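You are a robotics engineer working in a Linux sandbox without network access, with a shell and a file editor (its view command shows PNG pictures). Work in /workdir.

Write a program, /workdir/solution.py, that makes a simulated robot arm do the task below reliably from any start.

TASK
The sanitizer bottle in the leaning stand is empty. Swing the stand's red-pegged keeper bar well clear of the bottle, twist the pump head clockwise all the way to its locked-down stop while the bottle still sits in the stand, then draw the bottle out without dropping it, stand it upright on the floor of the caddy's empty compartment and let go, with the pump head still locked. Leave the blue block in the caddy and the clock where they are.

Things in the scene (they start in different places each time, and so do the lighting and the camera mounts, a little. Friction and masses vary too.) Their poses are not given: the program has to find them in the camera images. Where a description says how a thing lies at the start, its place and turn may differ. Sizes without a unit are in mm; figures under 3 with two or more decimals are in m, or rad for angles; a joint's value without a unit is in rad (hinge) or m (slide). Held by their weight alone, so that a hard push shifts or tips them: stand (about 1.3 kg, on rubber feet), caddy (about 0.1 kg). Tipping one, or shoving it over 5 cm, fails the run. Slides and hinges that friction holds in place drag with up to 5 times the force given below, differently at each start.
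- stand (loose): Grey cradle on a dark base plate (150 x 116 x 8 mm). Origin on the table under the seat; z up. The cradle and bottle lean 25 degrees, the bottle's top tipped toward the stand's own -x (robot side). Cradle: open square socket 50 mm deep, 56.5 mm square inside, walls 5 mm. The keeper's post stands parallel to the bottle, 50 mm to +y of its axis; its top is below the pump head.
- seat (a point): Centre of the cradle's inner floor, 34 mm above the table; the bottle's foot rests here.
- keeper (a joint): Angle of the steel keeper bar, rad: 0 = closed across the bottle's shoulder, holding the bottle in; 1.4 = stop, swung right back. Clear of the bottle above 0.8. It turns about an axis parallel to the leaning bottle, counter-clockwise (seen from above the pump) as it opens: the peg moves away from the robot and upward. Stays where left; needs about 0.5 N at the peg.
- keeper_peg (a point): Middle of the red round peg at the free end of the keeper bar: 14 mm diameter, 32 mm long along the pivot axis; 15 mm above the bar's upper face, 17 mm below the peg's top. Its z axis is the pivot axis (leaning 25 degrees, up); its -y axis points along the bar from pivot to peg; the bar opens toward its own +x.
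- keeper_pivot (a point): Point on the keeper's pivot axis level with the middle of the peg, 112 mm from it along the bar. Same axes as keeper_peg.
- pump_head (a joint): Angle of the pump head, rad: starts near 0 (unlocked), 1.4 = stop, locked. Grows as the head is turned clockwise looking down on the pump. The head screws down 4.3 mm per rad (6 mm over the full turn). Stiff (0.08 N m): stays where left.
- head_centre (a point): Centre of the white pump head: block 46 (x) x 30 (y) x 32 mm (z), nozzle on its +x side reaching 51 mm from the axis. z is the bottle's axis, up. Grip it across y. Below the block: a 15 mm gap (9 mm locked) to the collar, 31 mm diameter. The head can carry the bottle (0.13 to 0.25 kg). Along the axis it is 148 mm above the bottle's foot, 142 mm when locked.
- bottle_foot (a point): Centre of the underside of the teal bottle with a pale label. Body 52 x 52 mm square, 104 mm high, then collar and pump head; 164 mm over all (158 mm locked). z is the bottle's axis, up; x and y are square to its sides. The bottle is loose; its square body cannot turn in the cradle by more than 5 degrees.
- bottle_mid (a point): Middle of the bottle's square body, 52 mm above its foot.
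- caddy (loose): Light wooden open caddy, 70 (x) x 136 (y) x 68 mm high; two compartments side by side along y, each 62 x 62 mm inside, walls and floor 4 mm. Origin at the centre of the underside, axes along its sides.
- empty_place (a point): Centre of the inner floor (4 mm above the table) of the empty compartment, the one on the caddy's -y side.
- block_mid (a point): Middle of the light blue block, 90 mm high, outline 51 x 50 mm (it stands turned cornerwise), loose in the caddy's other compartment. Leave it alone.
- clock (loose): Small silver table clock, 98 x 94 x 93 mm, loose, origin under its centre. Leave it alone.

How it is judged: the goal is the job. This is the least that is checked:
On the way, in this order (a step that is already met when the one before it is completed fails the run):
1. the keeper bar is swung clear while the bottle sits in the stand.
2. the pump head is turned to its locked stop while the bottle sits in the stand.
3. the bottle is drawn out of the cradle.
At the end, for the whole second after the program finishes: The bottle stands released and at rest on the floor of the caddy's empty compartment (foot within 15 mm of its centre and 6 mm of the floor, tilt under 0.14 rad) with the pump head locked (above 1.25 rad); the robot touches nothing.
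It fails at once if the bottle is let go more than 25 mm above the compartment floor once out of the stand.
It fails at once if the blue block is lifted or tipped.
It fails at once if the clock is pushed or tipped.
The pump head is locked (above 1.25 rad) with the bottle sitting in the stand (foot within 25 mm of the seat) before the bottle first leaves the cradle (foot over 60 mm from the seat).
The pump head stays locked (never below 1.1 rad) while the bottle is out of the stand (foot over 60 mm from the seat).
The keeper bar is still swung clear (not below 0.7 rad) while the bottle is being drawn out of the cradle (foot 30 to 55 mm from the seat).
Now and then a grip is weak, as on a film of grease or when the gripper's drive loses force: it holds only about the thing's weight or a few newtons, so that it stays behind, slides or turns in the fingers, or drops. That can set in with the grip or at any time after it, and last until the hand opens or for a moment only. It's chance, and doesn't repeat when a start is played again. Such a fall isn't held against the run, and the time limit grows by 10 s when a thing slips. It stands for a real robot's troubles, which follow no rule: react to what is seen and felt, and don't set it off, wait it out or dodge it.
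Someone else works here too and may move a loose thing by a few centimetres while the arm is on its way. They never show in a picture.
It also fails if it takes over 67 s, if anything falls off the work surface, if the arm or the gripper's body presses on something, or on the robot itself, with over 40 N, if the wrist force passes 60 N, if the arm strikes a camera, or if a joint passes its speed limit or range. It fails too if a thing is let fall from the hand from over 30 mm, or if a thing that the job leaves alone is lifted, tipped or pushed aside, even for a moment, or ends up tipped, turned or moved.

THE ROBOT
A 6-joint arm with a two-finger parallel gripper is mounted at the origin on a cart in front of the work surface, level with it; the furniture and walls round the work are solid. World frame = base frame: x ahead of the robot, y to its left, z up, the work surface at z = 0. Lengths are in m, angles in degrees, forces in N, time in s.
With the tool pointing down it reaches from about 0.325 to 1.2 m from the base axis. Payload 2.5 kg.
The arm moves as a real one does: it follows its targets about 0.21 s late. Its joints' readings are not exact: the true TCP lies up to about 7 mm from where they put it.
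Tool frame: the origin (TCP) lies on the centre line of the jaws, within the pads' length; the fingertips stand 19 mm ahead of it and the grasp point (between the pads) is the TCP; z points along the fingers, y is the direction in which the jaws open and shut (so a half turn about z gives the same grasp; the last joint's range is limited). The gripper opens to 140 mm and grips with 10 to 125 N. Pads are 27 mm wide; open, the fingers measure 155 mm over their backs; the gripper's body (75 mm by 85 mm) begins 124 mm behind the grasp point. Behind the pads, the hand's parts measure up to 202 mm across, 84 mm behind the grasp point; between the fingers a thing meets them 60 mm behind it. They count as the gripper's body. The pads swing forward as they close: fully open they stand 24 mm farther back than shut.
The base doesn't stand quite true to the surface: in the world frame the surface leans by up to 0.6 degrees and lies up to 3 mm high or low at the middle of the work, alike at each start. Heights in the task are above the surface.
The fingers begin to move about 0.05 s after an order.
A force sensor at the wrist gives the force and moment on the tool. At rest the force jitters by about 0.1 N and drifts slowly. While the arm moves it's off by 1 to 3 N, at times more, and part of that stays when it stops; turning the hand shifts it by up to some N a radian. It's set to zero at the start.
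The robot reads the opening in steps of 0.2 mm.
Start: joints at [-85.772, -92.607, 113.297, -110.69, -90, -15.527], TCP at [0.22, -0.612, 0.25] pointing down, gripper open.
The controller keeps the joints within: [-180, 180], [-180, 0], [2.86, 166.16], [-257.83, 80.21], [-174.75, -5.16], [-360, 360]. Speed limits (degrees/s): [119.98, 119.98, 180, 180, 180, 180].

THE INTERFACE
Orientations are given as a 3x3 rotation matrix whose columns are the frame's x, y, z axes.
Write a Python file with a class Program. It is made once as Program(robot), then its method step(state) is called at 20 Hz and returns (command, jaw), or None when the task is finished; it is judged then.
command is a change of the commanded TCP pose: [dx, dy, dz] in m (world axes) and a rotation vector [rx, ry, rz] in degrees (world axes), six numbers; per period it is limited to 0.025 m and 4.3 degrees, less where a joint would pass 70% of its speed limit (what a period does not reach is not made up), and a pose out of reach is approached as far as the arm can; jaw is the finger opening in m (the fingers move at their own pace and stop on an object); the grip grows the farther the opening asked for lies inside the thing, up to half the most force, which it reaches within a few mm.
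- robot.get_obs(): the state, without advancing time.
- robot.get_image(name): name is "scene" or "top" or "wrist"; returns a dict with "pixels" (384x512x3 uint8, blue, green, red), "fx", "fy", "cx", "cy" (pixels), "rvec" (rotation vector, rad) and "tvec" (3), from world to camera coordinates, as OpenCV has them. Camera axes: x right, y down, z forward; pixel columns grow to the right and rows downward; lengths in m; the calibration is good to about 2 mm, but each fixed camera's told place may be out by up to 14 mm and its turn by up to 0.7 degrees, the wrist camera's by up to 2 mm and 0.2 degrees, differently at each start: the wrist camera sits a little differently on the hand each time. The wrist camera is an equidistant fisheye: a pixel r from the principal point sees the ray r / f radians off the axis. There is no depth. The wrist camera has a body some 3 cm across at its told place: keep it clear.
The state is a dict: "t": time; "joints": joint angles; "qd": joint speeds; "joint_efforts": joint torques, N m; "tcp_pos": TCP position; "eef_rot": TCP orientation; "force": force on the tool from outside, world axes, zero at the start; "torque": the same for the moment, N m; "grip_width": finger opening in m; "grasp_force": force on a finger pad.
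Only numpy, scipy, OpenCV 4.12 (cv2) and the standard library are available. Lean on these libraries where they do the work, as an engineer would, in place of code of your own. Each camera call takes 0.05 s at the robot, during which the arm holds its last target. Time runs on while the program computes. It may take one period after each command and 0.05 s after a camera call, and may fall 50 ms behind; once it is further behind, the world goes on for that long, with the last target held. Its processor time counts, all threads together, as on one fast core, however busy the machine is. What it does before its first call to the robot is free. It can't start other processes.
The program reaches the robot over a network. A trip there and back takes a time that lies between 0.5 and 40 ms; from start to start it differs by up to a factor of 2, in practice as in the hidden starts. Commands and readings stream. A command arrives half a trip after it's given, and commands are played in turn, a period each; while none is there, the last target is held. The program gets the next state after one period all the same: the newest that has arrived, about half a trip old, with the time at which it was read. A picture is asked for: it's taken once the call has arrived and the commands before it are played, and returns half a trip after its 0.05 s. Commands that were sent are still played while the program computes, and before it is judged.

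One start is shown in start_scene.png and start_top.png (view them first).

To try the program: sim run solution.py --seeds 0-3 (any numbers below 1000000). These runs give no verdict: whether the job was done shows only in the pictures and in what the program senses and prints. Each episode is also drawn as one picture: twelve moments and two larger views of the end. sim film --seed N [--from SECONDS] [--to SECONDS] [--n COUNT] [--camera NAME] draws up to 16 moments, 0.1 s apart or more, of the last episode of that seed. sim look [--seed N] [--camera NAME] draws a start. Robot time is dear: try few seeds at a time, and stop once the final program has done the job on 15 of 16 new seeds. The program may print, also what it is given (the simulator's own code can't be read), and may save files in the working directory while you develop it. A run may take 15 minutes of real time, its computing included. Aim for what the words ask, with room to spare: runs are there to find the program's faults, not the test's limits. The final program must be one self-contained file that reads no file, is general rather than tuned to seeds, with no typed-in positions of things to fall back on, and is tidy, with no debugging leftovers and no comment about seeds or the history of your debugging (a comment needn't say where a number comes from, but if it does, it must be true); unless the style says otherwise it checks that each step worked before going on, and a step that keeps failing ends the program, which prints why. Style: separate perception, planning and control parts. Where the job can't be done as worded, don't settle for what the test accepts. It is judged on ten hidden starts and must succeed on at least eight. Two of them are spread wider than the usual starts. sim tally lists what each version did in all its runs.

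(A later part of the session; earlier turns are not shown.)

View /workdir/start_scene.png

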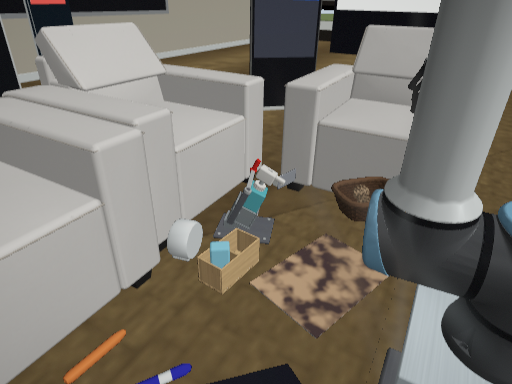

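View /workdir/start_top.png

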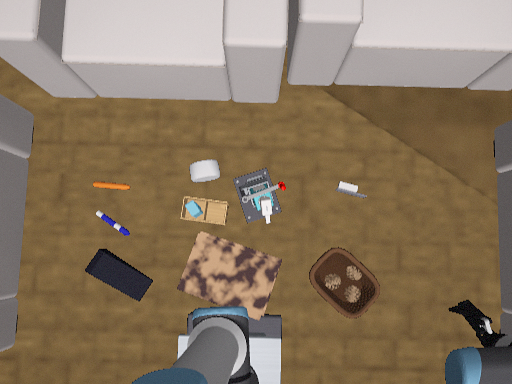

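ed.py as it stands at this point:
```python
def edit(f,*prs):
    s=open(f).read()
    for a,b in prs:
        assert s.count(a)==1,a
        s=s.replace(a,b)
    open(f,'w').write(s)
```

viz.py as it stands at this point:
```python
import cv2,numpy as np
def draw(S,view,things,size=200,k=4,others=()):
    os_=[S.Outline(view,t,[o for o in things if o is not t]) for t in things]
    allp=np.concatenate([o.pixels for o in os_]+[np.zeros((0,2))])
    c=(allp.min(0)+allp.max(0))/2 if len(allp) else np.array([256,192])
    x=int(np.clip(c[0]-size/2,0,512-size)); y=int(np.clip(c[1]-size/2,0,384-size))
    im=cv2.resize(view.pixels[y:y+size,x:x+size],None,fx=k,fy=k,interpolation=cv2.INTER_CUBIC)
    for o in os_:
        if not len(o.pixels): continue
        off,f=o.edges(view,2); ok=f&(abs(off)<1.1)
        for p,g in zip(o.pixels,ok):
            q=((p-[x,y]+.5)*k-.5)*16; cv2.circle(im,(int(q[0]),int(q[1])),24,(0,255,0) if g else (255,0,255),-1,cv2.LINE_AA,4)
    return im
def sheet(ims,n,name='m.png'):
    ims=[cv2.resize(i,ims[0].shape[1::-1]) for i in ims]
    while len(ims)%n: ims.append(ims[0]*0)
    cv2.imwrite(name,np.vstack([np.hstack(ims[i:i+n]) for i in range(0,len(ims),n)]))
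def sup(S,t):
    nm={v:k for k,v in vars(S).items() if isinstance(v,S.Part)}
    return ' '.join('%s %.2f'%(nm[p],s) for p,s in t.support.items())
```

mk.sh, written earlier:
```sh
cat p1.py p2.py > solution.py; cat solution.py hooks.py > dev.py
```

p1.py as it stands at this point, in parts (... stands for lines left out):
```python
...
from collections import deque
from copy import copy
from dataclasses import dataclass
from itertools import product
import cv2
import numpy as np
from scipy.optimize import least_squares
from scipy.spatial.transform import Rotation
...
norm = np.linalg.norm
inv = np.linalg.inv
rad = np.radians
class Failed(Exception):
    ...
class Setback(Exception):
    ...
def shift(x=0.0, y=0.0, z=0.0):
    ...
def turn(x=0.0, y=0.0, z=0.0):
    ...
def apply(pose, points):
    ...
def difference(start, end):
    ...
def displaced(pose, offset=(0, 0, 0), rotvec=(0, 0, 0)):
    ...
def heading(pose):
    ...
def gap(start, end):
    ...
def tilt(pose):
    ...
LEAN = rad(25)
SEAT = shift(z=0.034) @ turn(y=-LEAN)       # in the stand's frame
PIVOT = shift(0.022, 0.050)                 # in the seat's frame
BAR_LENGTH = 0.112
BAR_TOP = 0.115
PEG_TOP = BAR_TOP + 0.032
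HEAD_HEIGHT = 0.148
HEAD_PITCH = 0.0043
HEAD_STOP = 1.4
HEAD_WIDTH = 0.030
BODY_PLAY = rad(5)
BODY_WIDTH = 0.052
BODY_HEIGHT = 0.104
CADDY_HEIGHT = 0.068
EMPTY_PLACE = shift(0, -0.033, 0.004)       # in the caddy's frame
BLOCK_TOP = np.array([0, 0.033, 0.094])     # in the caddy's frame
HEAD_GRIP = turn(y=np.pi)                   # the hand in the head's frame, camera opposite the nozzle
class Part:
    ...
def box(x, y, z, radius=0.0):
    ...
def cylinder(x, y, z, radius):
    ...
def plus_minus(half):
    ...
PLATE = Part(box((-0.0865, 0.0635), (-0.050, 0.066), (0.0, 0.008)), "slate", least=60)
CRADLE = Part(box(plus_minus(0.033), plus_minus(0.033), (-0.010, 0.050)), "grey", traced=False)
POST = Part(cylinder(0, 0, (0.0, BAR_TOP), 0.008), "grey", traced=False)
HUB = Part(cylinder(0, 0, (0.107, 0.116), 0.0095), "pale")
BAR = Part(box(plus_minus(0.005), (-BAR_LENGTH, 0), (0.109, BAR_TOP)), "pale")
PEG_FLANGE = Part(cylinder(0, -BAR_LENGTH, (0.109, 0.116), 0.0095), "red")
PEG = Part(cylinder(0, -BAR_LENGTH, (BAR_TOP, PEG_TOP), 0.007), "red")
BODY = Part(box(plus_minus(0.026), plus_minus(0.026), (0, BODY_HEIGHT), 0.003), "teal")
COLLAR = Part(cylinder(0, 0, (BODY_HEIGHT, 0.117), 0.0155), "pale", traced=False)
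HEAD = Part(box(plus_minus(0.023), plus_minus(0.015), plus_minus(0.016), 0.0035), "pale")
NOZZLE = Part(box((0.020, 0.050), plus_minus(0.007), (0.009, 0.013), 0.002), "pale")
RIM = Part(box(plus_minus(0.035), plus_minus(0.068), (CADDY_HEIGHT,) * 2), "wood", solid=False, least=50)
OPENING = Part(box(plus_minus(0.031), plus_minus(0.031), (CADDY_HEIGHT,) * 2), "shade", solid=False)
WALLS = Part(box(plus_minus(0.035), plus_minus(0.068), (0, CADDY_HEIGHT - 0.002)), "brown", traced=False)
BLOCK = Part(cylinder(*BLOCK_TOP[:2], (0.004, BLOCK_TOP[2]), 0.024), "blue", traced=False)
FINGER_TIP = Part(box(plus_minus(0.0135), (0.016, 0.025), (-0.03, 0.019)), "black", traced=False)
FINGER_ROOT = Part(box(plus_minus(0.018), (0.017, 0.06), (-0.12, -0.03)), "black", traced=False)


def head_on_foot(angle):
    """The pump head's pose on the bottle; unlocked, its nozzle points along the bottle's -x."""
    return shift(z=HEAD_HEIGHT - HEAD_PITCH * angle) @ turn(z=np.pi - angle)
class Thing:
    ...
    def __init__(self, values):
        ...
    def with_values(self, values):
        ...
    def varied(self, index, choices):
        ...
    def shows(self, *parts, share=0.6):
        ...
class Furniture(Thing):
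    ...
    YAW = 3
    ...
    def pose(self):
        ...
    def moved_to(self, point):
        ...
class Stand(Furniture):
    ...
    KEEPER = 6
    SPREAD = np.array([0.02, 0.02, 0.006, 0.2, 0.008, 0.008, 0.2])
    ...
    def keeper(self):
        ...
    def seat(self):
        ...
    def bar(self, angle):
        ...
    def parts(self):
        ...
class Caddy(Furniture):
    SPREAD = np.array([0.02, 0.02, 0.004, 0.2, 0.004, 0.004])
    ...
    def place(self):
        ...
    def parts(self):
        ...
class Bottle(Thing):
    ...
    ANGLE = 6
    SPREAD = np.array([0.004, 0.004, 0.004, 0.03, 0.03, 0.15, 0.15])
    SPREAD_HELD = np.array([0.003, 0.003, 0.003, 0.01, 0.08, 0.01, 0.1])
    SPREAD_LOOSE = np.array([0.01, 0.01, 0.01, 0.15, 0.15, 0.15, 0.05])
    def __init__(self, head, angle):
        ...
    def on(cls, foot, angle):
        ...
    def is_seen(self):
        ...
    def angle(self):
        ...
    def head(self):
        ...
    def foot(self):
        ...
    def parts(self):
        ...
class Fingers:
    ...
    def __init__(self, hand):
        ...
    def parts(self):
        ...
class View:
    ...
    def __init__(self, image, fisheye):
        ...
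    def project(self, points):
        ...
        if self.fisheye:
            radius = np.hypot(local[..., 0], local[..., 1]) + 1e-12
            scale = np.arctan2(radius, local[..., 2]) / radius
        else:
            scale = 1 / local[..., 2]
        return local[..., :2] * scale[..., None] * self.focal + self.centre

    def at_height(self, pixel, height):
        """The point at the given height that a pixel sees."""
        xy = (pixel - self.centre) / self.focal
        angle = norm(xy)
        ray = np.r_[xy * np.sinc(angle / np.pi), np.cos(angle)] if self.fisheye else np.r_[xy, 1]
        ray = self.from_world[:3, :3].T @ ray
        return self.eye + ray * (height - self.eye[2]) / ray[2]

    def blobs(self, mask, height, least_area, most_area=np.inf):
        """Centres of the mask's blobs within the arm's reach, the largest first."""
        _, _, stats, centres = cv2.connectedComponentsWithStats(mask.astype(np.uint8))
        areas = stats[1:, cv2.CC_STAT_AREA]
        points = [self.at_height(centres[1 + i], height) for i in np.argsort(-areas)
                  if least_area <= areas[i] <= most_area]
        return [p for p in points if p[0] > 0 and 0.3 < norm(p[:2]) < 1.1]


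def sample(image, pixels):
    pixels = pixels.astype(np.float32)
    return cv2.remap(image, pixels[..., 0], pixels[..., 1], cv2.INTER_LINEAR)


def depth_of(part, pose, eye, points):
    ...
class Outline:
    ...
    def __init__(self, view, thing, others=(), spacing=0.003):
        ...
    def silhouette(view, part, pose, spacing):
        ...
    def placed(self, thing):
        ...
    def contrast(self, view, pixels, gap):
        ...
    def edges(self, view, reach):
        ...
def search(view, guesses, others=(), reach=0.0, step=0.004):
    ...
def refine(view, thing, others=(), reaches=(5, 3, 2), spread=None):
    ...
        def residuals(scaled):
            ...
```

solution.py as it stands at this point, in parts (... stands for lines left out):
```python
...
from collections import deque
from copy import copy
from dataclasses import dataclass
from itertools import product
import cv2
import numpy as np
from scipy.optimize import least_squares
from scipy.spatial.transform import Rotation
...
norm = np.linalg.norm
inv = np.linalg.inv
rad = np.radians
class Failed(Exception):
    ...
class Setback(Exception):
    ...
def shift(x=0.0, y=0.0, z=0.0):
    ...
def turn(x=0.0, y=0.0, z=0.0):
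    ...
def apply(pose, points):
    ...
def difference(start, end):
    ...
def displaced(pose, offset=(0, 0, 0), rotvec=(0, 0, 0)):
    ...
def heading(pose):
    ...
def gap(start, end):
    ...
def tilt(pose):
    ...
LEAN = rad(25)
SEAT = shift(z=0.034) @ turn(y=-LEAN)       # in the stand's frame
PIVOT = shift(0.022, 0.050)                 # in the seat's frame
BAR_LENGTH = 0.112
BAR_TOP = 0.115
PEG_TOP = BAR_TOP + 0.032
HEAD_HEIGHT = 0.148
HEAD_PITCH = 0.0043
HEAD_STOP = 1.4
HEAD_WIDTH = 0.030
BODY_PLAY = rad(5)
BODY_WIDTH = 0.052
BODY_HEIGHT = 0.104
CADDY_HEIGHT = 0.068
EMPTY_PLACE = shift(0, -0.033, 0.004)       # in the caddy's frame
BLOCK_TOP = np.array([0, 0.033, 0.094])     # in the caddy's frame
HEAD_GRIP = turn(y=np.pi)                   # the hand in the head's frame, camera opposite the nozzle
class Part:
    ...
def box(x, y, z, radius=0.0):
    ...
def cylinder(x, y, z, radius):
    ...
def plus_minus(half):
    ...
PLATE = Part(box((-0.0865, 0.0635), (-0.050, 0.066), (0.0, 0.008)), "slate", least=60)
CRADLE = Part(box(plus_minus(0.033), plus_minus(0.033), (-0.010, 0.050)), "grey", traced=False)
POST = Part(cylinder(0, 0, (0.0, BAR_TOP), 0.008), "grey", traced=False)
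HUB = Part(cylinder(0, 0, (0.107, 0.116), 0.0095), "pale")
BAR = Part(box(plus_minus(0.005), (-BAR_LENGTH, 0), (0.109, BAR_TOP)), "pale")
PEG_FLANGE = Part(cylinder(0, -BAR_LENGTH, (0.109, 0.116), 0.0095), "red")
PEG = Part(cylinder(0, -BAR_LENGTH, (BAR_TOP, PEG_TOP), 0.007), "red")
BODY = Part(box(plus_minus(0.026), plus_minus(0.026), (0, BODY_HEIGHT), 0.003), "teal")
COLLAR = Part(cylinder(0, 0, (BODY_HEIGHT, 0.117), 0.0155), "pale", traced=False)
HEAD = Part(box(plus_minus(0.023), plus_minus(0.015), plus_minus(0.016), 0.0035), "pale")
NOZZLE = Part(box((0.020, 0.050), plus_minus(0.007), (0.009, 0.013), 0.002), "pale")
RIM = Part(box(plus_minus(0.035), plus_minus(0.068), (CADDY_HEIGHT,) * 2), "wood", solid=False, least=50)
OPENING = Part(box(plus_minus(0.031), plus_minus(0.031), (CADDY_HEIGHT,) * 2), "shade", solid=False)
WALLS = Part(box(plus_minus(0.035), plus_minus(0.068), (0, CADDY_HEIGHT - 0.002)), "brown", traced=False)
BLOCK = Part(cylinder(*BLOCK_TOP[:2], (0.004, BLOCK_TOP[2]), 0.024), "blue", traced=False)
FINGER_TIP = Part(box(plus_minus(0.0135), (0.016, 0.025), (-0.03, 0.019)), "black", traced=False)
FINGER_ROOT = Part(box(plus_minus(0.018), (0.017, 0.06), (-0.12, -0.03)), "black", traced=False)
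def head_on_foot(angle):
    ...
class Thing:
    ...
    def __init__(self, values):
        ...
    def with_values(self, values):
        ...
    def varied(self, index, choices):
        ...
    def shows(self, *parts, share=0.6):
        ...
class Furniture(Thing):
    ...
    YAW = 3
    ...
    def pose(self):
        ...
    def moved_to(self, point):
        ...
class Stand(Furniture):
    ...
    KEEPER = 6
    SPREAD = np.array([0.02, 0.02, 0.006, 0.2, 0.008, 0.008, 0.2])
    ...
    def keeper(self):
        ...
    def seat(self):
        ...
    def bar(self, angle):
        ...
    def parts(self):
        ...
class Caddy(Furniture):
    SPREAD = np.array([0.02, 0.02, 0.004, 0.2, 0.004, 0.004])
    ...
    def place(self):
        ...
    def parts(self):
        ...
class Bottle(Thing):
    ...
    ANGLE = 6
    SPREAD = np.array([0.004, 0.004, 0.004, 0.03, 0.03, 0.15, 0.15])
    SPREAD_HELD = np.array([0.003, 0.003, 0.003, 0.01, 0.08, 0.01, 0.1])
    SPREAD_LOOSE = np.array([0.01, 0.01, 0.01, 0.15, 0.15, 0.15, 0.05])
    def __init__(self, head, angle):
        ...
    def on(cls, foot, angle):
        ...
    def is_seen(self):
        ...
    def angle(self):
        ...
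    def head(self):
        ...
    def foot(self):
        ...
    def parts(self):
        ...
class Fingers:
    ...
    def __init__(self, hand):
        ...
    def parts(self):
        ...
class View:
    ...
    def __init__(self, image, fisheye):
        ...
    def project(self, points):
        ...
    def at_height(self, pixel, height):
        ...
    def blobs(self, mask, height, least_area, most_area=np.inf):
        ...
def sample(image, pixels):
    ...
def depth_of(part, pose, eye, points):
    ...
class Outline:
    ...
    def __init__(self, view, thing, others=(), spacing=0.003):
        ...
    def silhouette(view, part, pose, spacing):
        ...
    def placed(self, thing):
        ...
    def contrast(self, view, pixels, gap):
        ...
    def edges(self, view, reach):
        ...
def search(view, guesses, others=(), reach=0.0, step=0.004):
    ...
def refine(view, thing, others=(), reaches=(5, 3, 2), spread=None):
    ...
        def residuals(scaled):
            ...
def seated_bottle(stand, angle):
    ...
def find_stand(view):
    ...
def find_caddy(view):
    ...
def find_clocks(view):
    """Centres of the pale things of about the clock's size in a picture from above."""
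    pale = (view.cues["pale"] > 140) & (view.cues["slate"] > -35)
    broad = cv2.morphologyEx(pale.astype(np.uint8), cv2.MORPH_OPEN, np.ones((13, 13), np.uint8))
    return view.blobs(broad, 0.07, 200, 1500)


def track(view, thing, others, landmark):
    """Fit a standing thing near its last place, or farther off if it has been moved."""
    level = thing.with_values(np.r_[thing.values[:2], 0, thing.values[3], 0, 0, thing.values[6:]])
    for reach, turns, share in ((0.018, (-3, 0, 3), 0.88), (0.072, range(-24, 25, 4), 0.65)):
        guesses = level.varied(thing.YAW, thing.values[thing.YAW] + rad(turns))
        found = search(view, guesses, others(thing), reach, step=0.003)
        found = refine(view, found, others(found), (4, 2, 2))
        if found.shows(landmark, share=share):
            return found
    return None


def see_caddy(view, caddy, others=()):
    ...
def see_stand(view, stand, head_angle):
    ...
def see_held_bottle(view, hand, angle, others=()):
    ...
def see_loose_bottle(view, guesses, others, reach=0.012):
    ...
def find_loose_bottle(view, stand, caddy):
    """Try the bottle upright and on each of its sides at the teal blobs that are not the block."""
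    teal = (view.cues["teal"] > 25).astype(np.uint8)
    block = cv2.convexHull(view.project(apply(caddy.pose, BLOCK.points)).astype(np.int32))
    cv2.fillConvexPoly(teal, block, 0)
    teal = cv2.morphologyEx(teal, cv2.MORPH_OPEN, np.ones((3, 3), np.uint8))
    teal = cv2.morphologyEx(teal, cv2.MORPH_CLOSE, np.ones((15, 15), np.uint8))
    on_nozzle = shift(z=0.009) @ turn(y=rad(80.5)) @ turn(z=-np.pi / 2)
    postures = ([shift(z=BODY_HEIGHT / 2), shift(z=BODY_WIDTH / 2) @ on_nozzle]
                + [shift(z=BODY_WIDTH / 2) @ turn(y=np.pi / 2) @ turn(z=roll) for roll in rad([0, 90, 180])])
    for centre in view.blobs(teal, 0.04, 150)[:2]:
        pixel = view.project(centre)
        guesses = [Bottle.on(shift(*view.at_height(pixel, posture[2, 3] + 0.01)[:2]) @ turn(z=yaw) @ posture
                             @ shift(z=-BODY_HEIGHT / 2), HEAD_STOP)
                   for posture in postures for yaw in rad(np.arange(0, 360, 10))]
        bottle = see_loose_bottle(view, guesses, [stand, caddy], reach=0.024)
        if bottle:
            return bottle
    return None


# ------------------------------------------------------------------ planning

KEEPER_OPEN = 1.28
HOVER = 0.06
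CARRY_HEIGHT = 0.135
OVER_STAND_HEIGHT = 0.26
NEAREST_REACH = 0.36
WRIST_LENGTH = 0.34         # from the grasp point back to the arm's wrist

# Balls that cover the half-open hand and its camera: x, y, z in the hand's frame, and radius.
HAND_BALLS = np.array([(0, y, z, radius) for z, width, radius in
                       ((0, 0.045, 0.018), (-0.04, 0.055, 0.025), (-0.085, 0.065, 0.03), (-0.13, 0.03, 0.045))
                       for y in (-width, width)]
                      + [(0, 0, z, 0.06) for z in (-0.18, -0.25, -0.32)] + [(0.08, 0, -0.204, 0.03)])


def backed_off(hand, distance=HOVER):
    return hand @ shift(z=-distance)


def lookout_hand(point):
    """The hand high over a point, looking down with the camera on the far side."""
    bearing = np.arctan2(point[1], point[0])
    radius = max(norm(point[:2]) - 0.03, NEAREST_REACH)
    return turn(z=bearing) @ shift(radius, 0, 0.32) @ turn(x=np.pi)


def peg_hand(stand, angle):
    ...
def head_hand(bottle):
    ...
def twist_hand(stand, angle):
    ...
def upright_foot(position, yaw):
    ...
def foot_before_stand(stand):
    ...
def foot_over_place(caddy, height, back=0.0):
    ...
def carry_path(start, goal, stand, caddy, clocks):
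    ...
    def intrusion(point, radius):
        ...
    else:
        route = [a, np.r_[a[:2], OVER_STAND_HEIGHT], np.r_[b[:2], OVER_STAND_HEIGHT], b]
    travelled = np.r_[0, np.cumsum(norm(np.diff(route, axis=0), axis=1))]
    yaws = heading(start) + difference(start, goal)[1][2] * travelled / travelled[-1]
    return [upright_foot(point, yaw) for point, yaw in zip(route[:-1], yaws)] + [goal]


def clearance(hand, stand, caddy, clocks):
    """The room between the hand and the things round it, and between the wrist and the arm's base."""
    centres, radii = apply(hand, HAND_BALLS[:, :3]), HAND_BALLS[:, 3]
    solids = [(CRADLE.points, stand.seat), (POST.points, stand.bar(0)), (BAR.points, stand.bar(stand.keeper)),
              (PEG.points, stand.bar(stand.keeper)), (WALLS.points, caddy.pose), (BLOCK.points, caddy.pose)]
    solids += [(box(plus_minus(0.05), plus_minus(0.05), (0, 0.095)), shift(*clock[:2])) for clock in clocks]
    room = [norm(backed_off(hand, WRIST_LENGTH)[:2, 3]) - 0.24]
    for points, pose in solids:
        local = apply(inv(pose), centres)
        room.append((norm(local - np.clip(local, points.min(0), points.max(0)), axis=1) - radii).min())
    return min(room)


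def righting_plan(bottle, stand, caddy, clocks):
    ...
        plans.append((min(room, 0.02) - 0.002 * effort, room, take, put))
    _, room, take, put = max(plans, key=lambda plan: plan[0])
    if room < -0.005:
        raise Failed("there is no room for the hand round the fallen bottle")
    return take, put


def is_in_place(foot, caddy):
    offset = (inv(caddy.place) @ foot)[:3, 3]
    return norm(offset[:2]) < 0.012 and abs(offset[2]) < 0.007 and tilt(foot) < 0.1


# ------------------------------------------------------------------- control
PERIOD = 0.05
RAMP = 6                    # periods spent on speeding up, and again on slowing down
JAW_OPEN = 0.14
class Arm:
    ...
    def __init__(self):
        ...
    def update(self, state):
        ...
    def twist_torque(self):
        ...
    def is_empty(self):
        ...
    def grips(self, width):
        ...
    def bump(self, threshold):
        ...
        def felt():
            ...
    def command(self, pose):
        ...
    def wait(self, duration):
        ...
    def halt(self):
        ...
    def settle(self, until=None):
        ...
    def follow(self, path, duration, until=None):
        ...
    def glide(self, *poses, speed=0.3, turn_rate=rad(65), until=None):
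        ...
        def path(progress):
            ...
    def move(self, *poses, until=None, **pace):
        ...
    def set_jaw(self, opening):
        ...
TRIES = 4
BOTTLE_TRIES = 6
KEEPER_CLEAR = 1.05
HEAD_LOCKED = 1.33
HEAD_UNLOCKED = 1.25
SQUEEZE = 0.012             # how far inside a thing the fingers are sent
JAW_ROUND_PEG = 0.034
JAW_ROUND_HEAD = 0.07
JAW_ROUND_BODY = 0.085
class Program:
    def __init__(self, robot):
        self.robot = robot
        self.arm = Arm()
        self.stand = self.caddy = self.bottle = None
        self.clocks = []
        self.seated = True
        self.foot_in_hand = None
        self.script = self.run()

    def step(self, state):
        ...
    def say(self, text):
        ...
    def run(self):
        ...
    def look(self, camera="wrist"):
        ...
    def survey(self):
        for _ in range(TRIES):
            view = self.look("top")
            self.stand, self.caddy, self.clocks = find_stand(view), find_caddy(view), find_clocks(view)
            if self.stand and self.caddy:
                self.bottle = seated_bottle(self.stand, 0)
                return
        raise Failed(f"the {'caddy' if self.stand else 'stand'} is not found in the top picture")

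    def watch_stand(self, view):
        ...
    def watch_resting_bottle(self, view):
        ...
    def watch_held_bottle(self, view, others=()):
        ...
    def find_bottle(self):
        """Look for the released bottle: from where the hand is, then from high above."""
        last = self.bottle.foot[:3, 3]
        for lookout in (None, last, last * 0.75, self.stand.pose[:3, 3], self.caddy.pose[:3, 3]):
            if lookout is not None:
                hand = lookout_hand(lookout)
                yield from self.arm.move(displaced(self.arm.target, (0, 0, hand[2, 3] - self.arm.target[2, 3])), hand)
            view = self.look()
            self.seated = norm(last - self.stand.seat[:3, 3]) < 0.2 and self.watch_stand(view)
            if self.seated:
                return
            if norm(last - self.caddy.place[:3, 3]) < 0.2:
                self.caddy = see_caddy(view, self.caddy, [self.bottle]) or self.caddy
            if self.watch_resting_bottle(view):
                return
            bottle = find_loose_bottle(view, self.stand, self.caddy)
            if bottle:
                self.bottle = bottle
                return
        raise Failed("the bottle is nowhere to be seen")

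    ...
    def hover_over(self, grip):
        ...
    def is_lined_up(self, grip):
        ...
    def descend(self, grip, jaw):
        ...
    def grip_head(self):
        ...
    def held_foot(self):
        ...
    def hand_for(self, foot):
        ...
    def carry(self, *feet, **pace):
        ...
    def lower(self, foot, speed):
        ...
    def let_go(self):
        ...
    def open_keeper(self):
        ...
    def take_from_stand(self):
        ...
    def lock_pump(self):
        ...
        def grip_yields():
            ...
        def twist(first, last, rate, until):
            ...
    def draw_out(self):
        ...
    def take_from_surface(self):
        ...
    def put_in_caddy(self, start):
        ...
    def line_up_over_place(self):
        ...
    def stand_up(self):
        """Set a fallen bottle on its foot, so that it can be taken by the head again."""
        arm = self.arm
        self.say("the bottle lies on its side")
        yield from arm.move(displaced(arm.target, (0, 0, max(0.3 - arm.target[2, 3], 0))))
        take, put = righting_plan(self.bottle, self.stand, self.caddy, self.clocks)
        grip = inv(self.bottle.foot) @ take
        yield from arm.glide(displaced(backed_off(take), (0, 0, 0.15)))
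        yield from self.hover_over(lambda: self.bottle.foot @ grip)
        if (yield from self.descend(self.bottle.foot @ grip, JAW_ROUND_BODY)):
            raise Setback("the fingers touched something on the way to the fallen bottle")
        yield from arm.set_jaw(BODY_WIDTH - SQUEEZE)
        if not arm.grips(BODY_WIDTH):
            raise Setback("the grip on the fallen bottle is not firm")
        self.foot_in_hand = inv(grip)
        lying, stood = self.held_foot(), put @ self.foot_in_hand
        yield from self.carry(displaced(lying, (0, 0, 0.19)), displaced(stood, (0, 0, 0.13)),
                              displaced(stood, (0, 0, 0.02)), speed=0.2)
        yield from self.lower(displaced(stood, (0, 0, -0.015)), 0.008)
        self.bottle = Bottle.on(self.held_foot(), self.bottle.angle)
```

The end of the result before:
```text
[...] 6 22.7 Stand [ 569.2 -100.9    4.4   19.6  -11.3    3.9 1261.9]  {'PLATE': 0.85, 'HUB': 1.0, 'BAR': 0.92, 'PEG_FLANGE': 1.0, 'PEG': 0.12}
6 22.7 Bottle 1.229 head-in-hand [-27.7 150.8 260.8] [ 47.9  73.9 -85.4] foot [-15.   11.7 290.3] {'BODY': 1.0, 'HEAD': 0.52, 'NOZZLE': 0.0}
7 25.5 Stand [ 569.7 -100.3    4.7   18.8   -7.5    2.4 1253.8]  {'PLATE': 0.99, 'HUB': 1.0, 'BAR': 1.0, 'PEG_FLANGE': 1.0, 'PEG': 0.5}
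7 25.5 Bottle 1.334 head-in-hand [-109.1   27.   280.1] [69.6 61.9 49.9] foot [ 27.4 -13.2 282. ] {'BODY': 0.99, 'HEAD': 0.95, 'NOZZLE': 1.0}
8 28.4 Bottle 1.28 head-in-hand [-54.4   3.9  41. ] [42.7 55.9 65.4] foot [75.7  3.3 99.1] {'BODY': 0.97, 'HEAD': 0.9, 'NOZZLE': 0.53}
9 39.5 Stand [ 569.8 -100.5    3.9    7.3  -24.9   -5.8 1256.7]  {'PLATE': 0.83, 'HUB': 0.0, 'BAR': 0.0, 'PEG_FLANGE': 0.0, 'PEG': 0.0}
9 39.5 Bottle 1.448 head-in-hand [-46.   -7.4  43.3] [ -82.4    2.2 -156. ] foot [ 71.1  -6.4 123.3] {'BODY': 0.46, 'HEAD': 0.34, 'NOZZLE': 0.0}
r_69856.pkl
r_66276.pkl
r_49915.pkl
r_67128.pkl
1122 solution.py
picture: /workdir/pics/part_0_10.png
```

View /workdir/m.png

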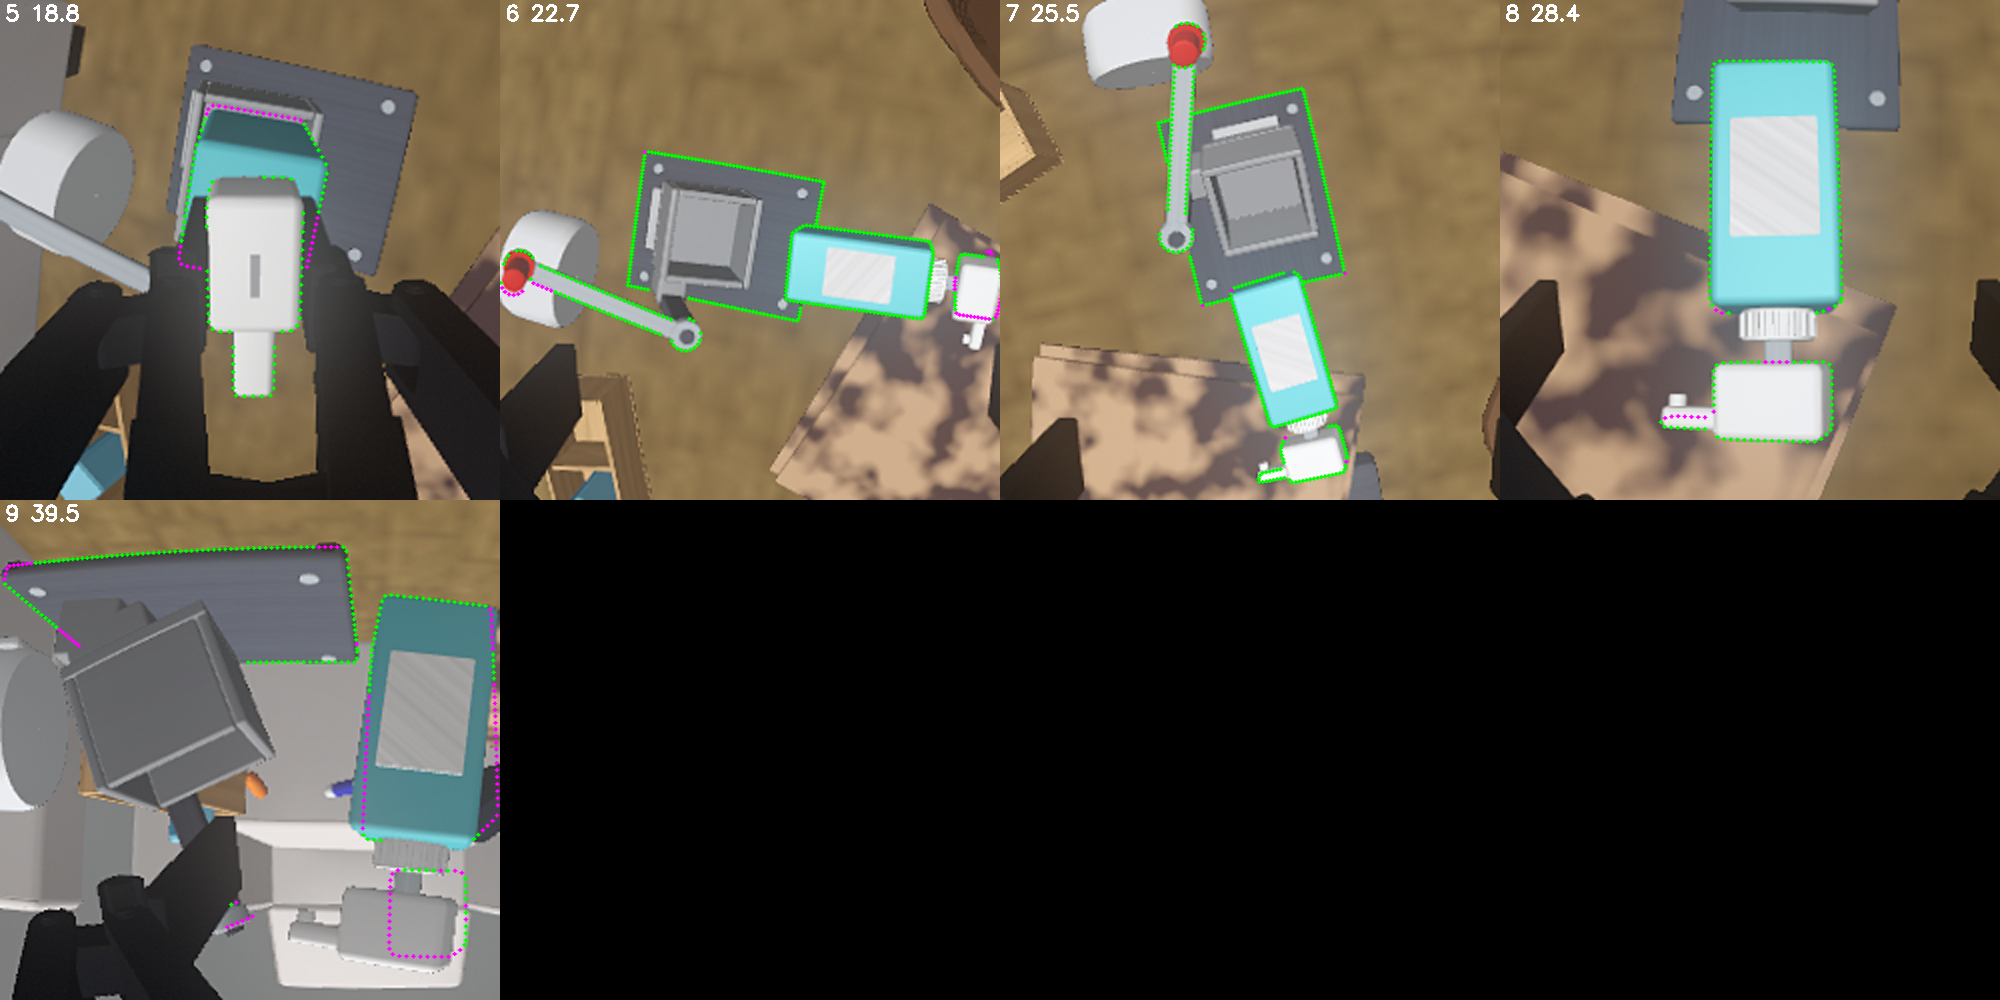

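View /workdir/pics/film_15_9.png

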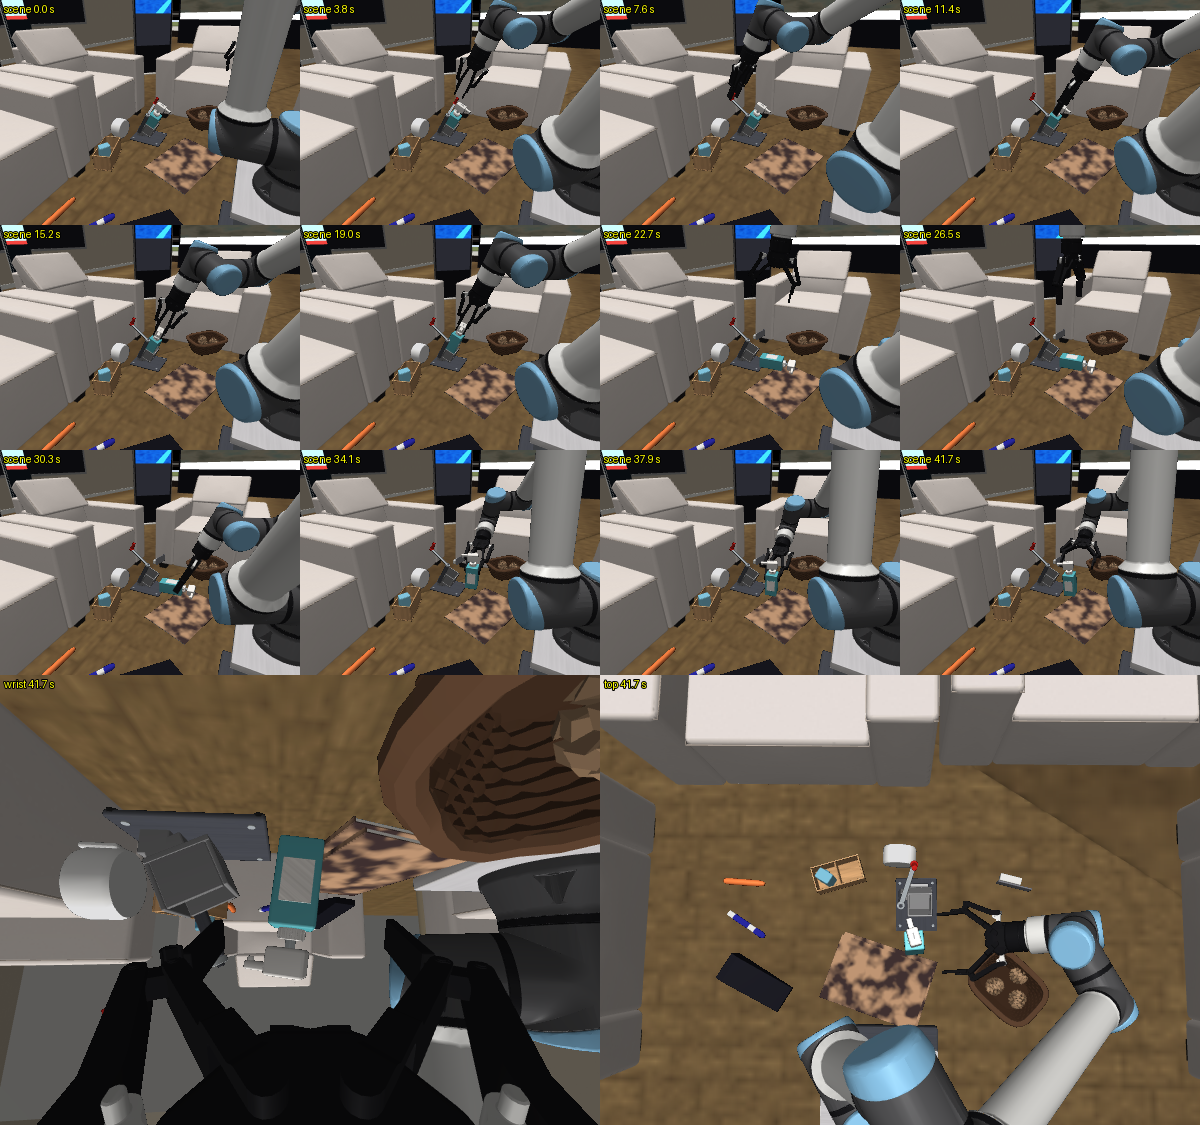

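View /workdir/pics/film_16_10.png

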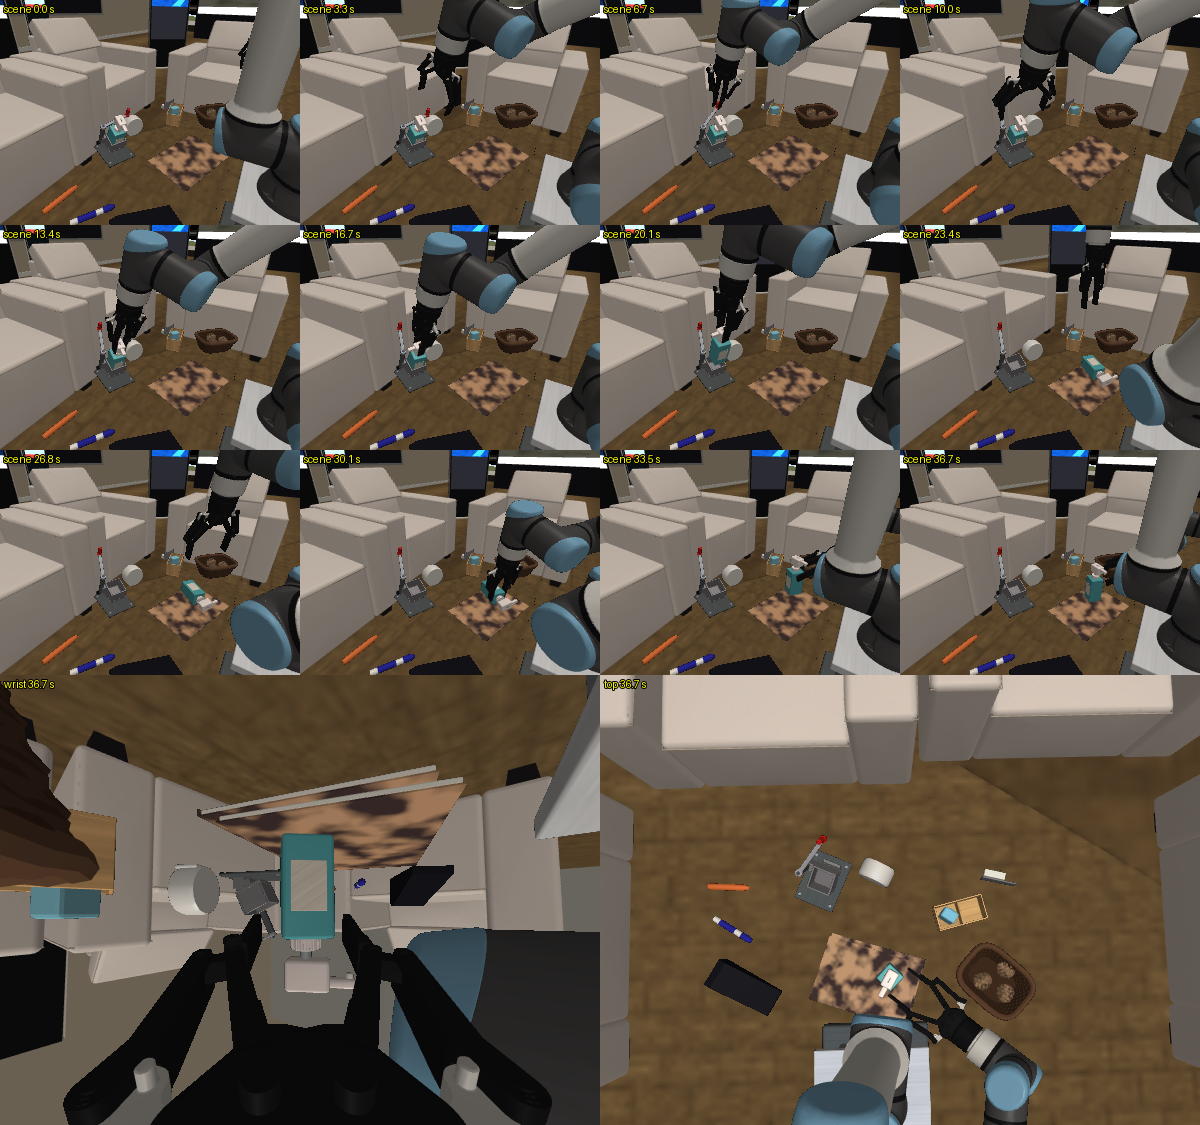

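```bash
cd /workdir; python3 - <<'E'
from ed import edit
edit('p1.py',('''    pixels = pixels.astype(np.float32)
''','''    if not pixels.size:
        return np.zeros(pixels.shape[:2])
    pixels = pixels.astype(np.float32)
'''))
s=open('p2.py').read()
a=s.index("def clearance("); b=s.index("def is_in_place")
s=s[:a]+'''def clearance(hand, obstacles):
    """The least room between the hand and the obstacles, the low clutter and the arm's own base."""
    centres, radii = apply(hand, HAND_BALLS[:, :3]), HAND_BALLS[:, 3]
    rear = HAND_BALLS[:, 2] < -0.15
    room = [(norm(centres[:, :2], axis=1) - radii).min() - SHOULDER_RADIUS,
            (centres[:, 2] - radii)[rear].min() - CLUTTER_HEIGHT]
    for points, pose in obstacles:
        local = apply(inv(pose), centres)
        room.append((norm(local - np.clip(local, points.min(0), points.max(0)), axis=1) - radii).min())
    return min(room)


def righting_plan(bottle, stand, caddy, clocks, bare_spots):
    """How to take a lying bottle by its shoulder, and where to stand it up.

    The hand slants over the bottle's upper side, so that it is above the surface both times.
    Returns the hand's pose in the foot's frame, and the pose of the foot once it stands.
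    """
    obstacles = [(part.points, pose) for part, pose in stand.parts() + caddy.parts() if part.solid]
    obstacles += [(CLOCK.points, shift(*clock[:2])) for clock in clocks]
    side = max((bottle.foot @ turn(z=k * np.pi / 2) for k in range(4)), key=lambda pose: pose[2, 0])
    spots = sorted(bare_spots, key=lambda spot: norm(spot - side[:3, 3]))[:8]

    def rate(hand, previous):
        """Room, up to what is ample, counts for more than a short way there."""
        room = min(clearance(hand, obstacles), clearance(backed_off(hand), obstacles))
        distance, angle = gap(previous, hand)
        return min(room, 0.02) - 0.002 * angle - 0.01 * distance, room

    plans = []
    for slant, flip in product(rad([45, 55, 65, 73]), (0, np.pi)):
        grip = shift(0.008, 0, 0.085) @ turn(y=slant + np.pi) @ turn(z=flip)
        take = side @ grip
        take_score, take_room = rate(take, lookout_hand(side[:3, 3]))
        if take_room < 0:
            continue
        for spot, yaw in product(spots, rad(np.arange(0, 360, 45))):
            stood = upright_foot(spot, yaw)
            put_score, put_room = rate(stood @ grip, take)
            if put_room > 0:
                plans.append((take_score + put_score - 0.002 * slant, inv(bottle.foot) @ take,
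                              stood @ inv(side) @ bottle.foot))
    if not plans:
        raise Failed("there is no room for the hand round the fallen bottle")
    return max(plans, key=lambda plan: plan[0])[1:]


'''+s[b:]
a=s.index("        yield from arm.move(displaced(arm.target, (0, 0, max(0.3")
s=s[:a]+'''        grip, stood = righting_plan(self.bottle, self.stand, self.caddy, self.clocks, self.bare_spots)
        yield from arm.glide(at_height(backed_off(self.bottle.foot @ grip), OVER_STAND_HEIGHT))
        yield from self.hover_over(lambda: self.bottle.foot @ grip)
        if (yield from self.descend(self.bottle.foot @ grip, JAW_ROUND_BODY)):
            raise Setback("the fingers touched something on the way to the fallen bottle")
        yield from arm.set_jaw(BODY_WIDTH - SQUEEZE)
        if not arm.grips(BODY_WIDTH):
            raise Setback("the grip on the fallen bottle is not firm")
        self.foot_in_hand = inv(grip)
        yield from self.carry(at_height(self.held_foot(), OVER_STAND_HEIGHT), at_height(stood, OVER_STAND_HEIGHT),
                              at_height(stood, 0.014), speed=0.25)
        yield from self.lower(at_height(stood, -0.01), 0.008)
        self.bottle = Bottle.on(self.held_foot(), self.bottle.angle)
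'''
open('p2.py','w').write(s)
edit('p2.py',("WRIST_LENGTH = 0.34         # from the grasp point back to the arm's wrist\n","SHOULDER_RADIUS = 0.20\nCLUTTER_HEIGHT = 0.06\n"),
("(-0.085, 0.065, 0.03)","(-0.085, 0.07, 0.03)"),
('''def lookout_hand(point):''','''def at_height(pose, height):
    return displaced(pose, (0, 0, height - pose[2, 3]))


def lookout_hand(point):'''),
('''def track(view''','''def find_bare_spots(view):
    """Points within easy reach round which a picture from above shows only the surface's own colour."""
    ticks = np.arange(-0.8, 0.81, 0.005)
    grid = np.stack(np.meshgrid(ticks[ticks > 0], ticks, [0], indexing="ij"), axis=-1)[:, :, 0]
    colours = sample(cv2.cvtColor(cv2.blur(view.pixels, (3, 3)), cv2.COLOR_BGR2LAB), view.project(grid))
    in_reach = np.abs(norm(grid, axis=2) - 0.57) < 0.15
    usual = (np.abs(colours - np.median(colours[in_reach], axis=0)) < (35, 6, 9)).all(axis=2)
    room = 0.005 * cv2.distanceTransform(usual.astype(np.uint8), cv2.DIST_L2, 3)
    return grid[::8, ::8][(in_reach & (room > 0.06))[::8, ::8]]


def track(view'''),
("        self.clocks = []\n","        self.clocks, self.bare_spots = [], []\n"),
('''            self.stand, self.caddy, self.clocks = find_stand(view), find_caddy(view), find_clocks(view)
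            if self.stand and self.caddy:
''','''            self.stand, self.caddy = find_stand(view), find_caddy(view)
            if self.stand and self.caddy:
                self.clocks, self.bare_spots = find_clocks(view), find_bare_spots(view)
'''),
('''        for lookout in (None, last, last * 0.75, self.stand.pose[:3, 3], self.caddy.pose[:3, 3]):
            if lookout is not None:
                hand = lookout_hand(lookout)
                yield from self.arm.move(displaced(self.arm.target, (0, 0, hand[2, 3] - self.arm.target[2, 3])), hand)
''','''        lookouts = [lookout_hand(p) for p in (last, last * 0.75, self.stand.pose[:3, 3], self.caddy.pose[:3, 3])]
        if tilt(self.arm.target) > rad(145):
            lookouts.insert(0, self.arm.target)
        for hand in lookouts:
            if hand is not self.arm.target:
                yield from self.arm.move(at_height(self.arm.target, hand[2, 3]), hand)
'''))
edit('p1.py',("FINGER_TIP = ",'CLOCK = Part(box(plus_minus(0.05), plus_minus(0.05), (0, 0.093)), "pale", traced=False)\nFINGER_TIP = '),
("def at_height(self, pixel","def point_at(self, pixel"),("[self.at_height(centres","[self.point_at(centres"))
edit('p2.py',("view.at_height(","view.point_at("))
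E
sh mk.sh; cat > t4.py <<'E'
import solution as S,pickle,glob,cv2,numpy as np,time
from viz import *
np.set_printoptions(precision=3,suppress=True,linewidth=200)
ims=[]
for f in sorted(glob.glob('d/r_*.pkl')):
    log,tr,fits=pickle.load(open(f,'rb'))
    v=S.View(log[0][1],False); t=time.time(); sp=S.find_bare_spots(v); s,c,cl=S.find_stand(v),S.find_caddy(v),S.find_clocks(v); print(f,len(sp),len(cl),time.time()-t)
    m=v.pixels.copy()
    for p in v.project(sp): cv2.circle(m,(int(p[0]),int(p[1])),2,(0,255,0),-1)
    ly=[b for b in (S.Bottle(x[3],0).with_values(x[2]) for x in fits if x[1]=='Bottle') if S.tilt(b.foot)>1.2]
    if ly:
        t=time.time(); s=s.varied(6,[1.28])[0]
        try:
            g,st=S.righting_plan(ly[0],s,c,cl,sp); print('  plan',time.time()-t,ly[0].foot[:3,3],ly[0].foot[:3,2],np.degrees(S.tilt(g)),st[:3,3],S.tilt(st))
            for h,col in((ly[0].foot@g,(0,0,255)),(st@g,(255,0,0))):
                q=S.apply(h,S.HAND_BALLS[:,:3]); q[:,2]=0
                for p,r in zip(v.project(q),S.HAND_BALLS[:,3]): cv2.circle(m,(int(p[0]),int(p[1])),int(r*320),col,1)
        except S.Failed as e: print(e,ly[0].foot[:3,3],ly[0].foot[:3,2])
    ims.append(m)
sheet(ims,4)
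E
OMP_NUM_THREADS=1 python3 t4.py
```

View /workdir/m.png

```text
d/r_45189.pkl 118 1 0.3365211486816406
there is no room for the hand round the fallen bottle [ 0.398 -0.02   0.039] [-0.957  0.29  -0.003]
d/r_48315.pkl 118 1 0.19254255294799805
  plan 0.23693013191223145 [0.484 0.038 0.03 ] [-0.714  0.67   0.206] 135.0 [0.52 0.08 0.  ] 0.0
d/r_49915.pkl 132 1 0.20066428184509277
  plan 0.12076234817504883 [ 0.492 -0.09   0.037] [-0.994 -0.096  0.058] 114.99999999999997 [ 0.44 -0.2   0.  ] 1.4901161193847656e-08
d/r_50003.pkl 135 1 0.24022221565246582
d/r_50927.pkl 117 1 0.2025589942932129
d/r_54260.pkl 124 1 0.23073744773864746
d/r_65603.pkl 131 1 0.20939111709594727
d/r_66276.pkl 127 1 0.20275402069091797
  plan 0.060102224349975586 [ 0.399 -0.091  0.032] [-0.778  0.627  0.036] 107.00000000000003 [0.52 0.   0.  ] 1.4901161193847656e-08
d/r_67128.pkl 126 1 0.20451569557189941
d/r_69856.pkl 118 1 0.20309877395629883
d/r_87486.pkl 132 1 0.2057633399963379
d/r_92537.pkl 132 1 0.19969892501831055
```

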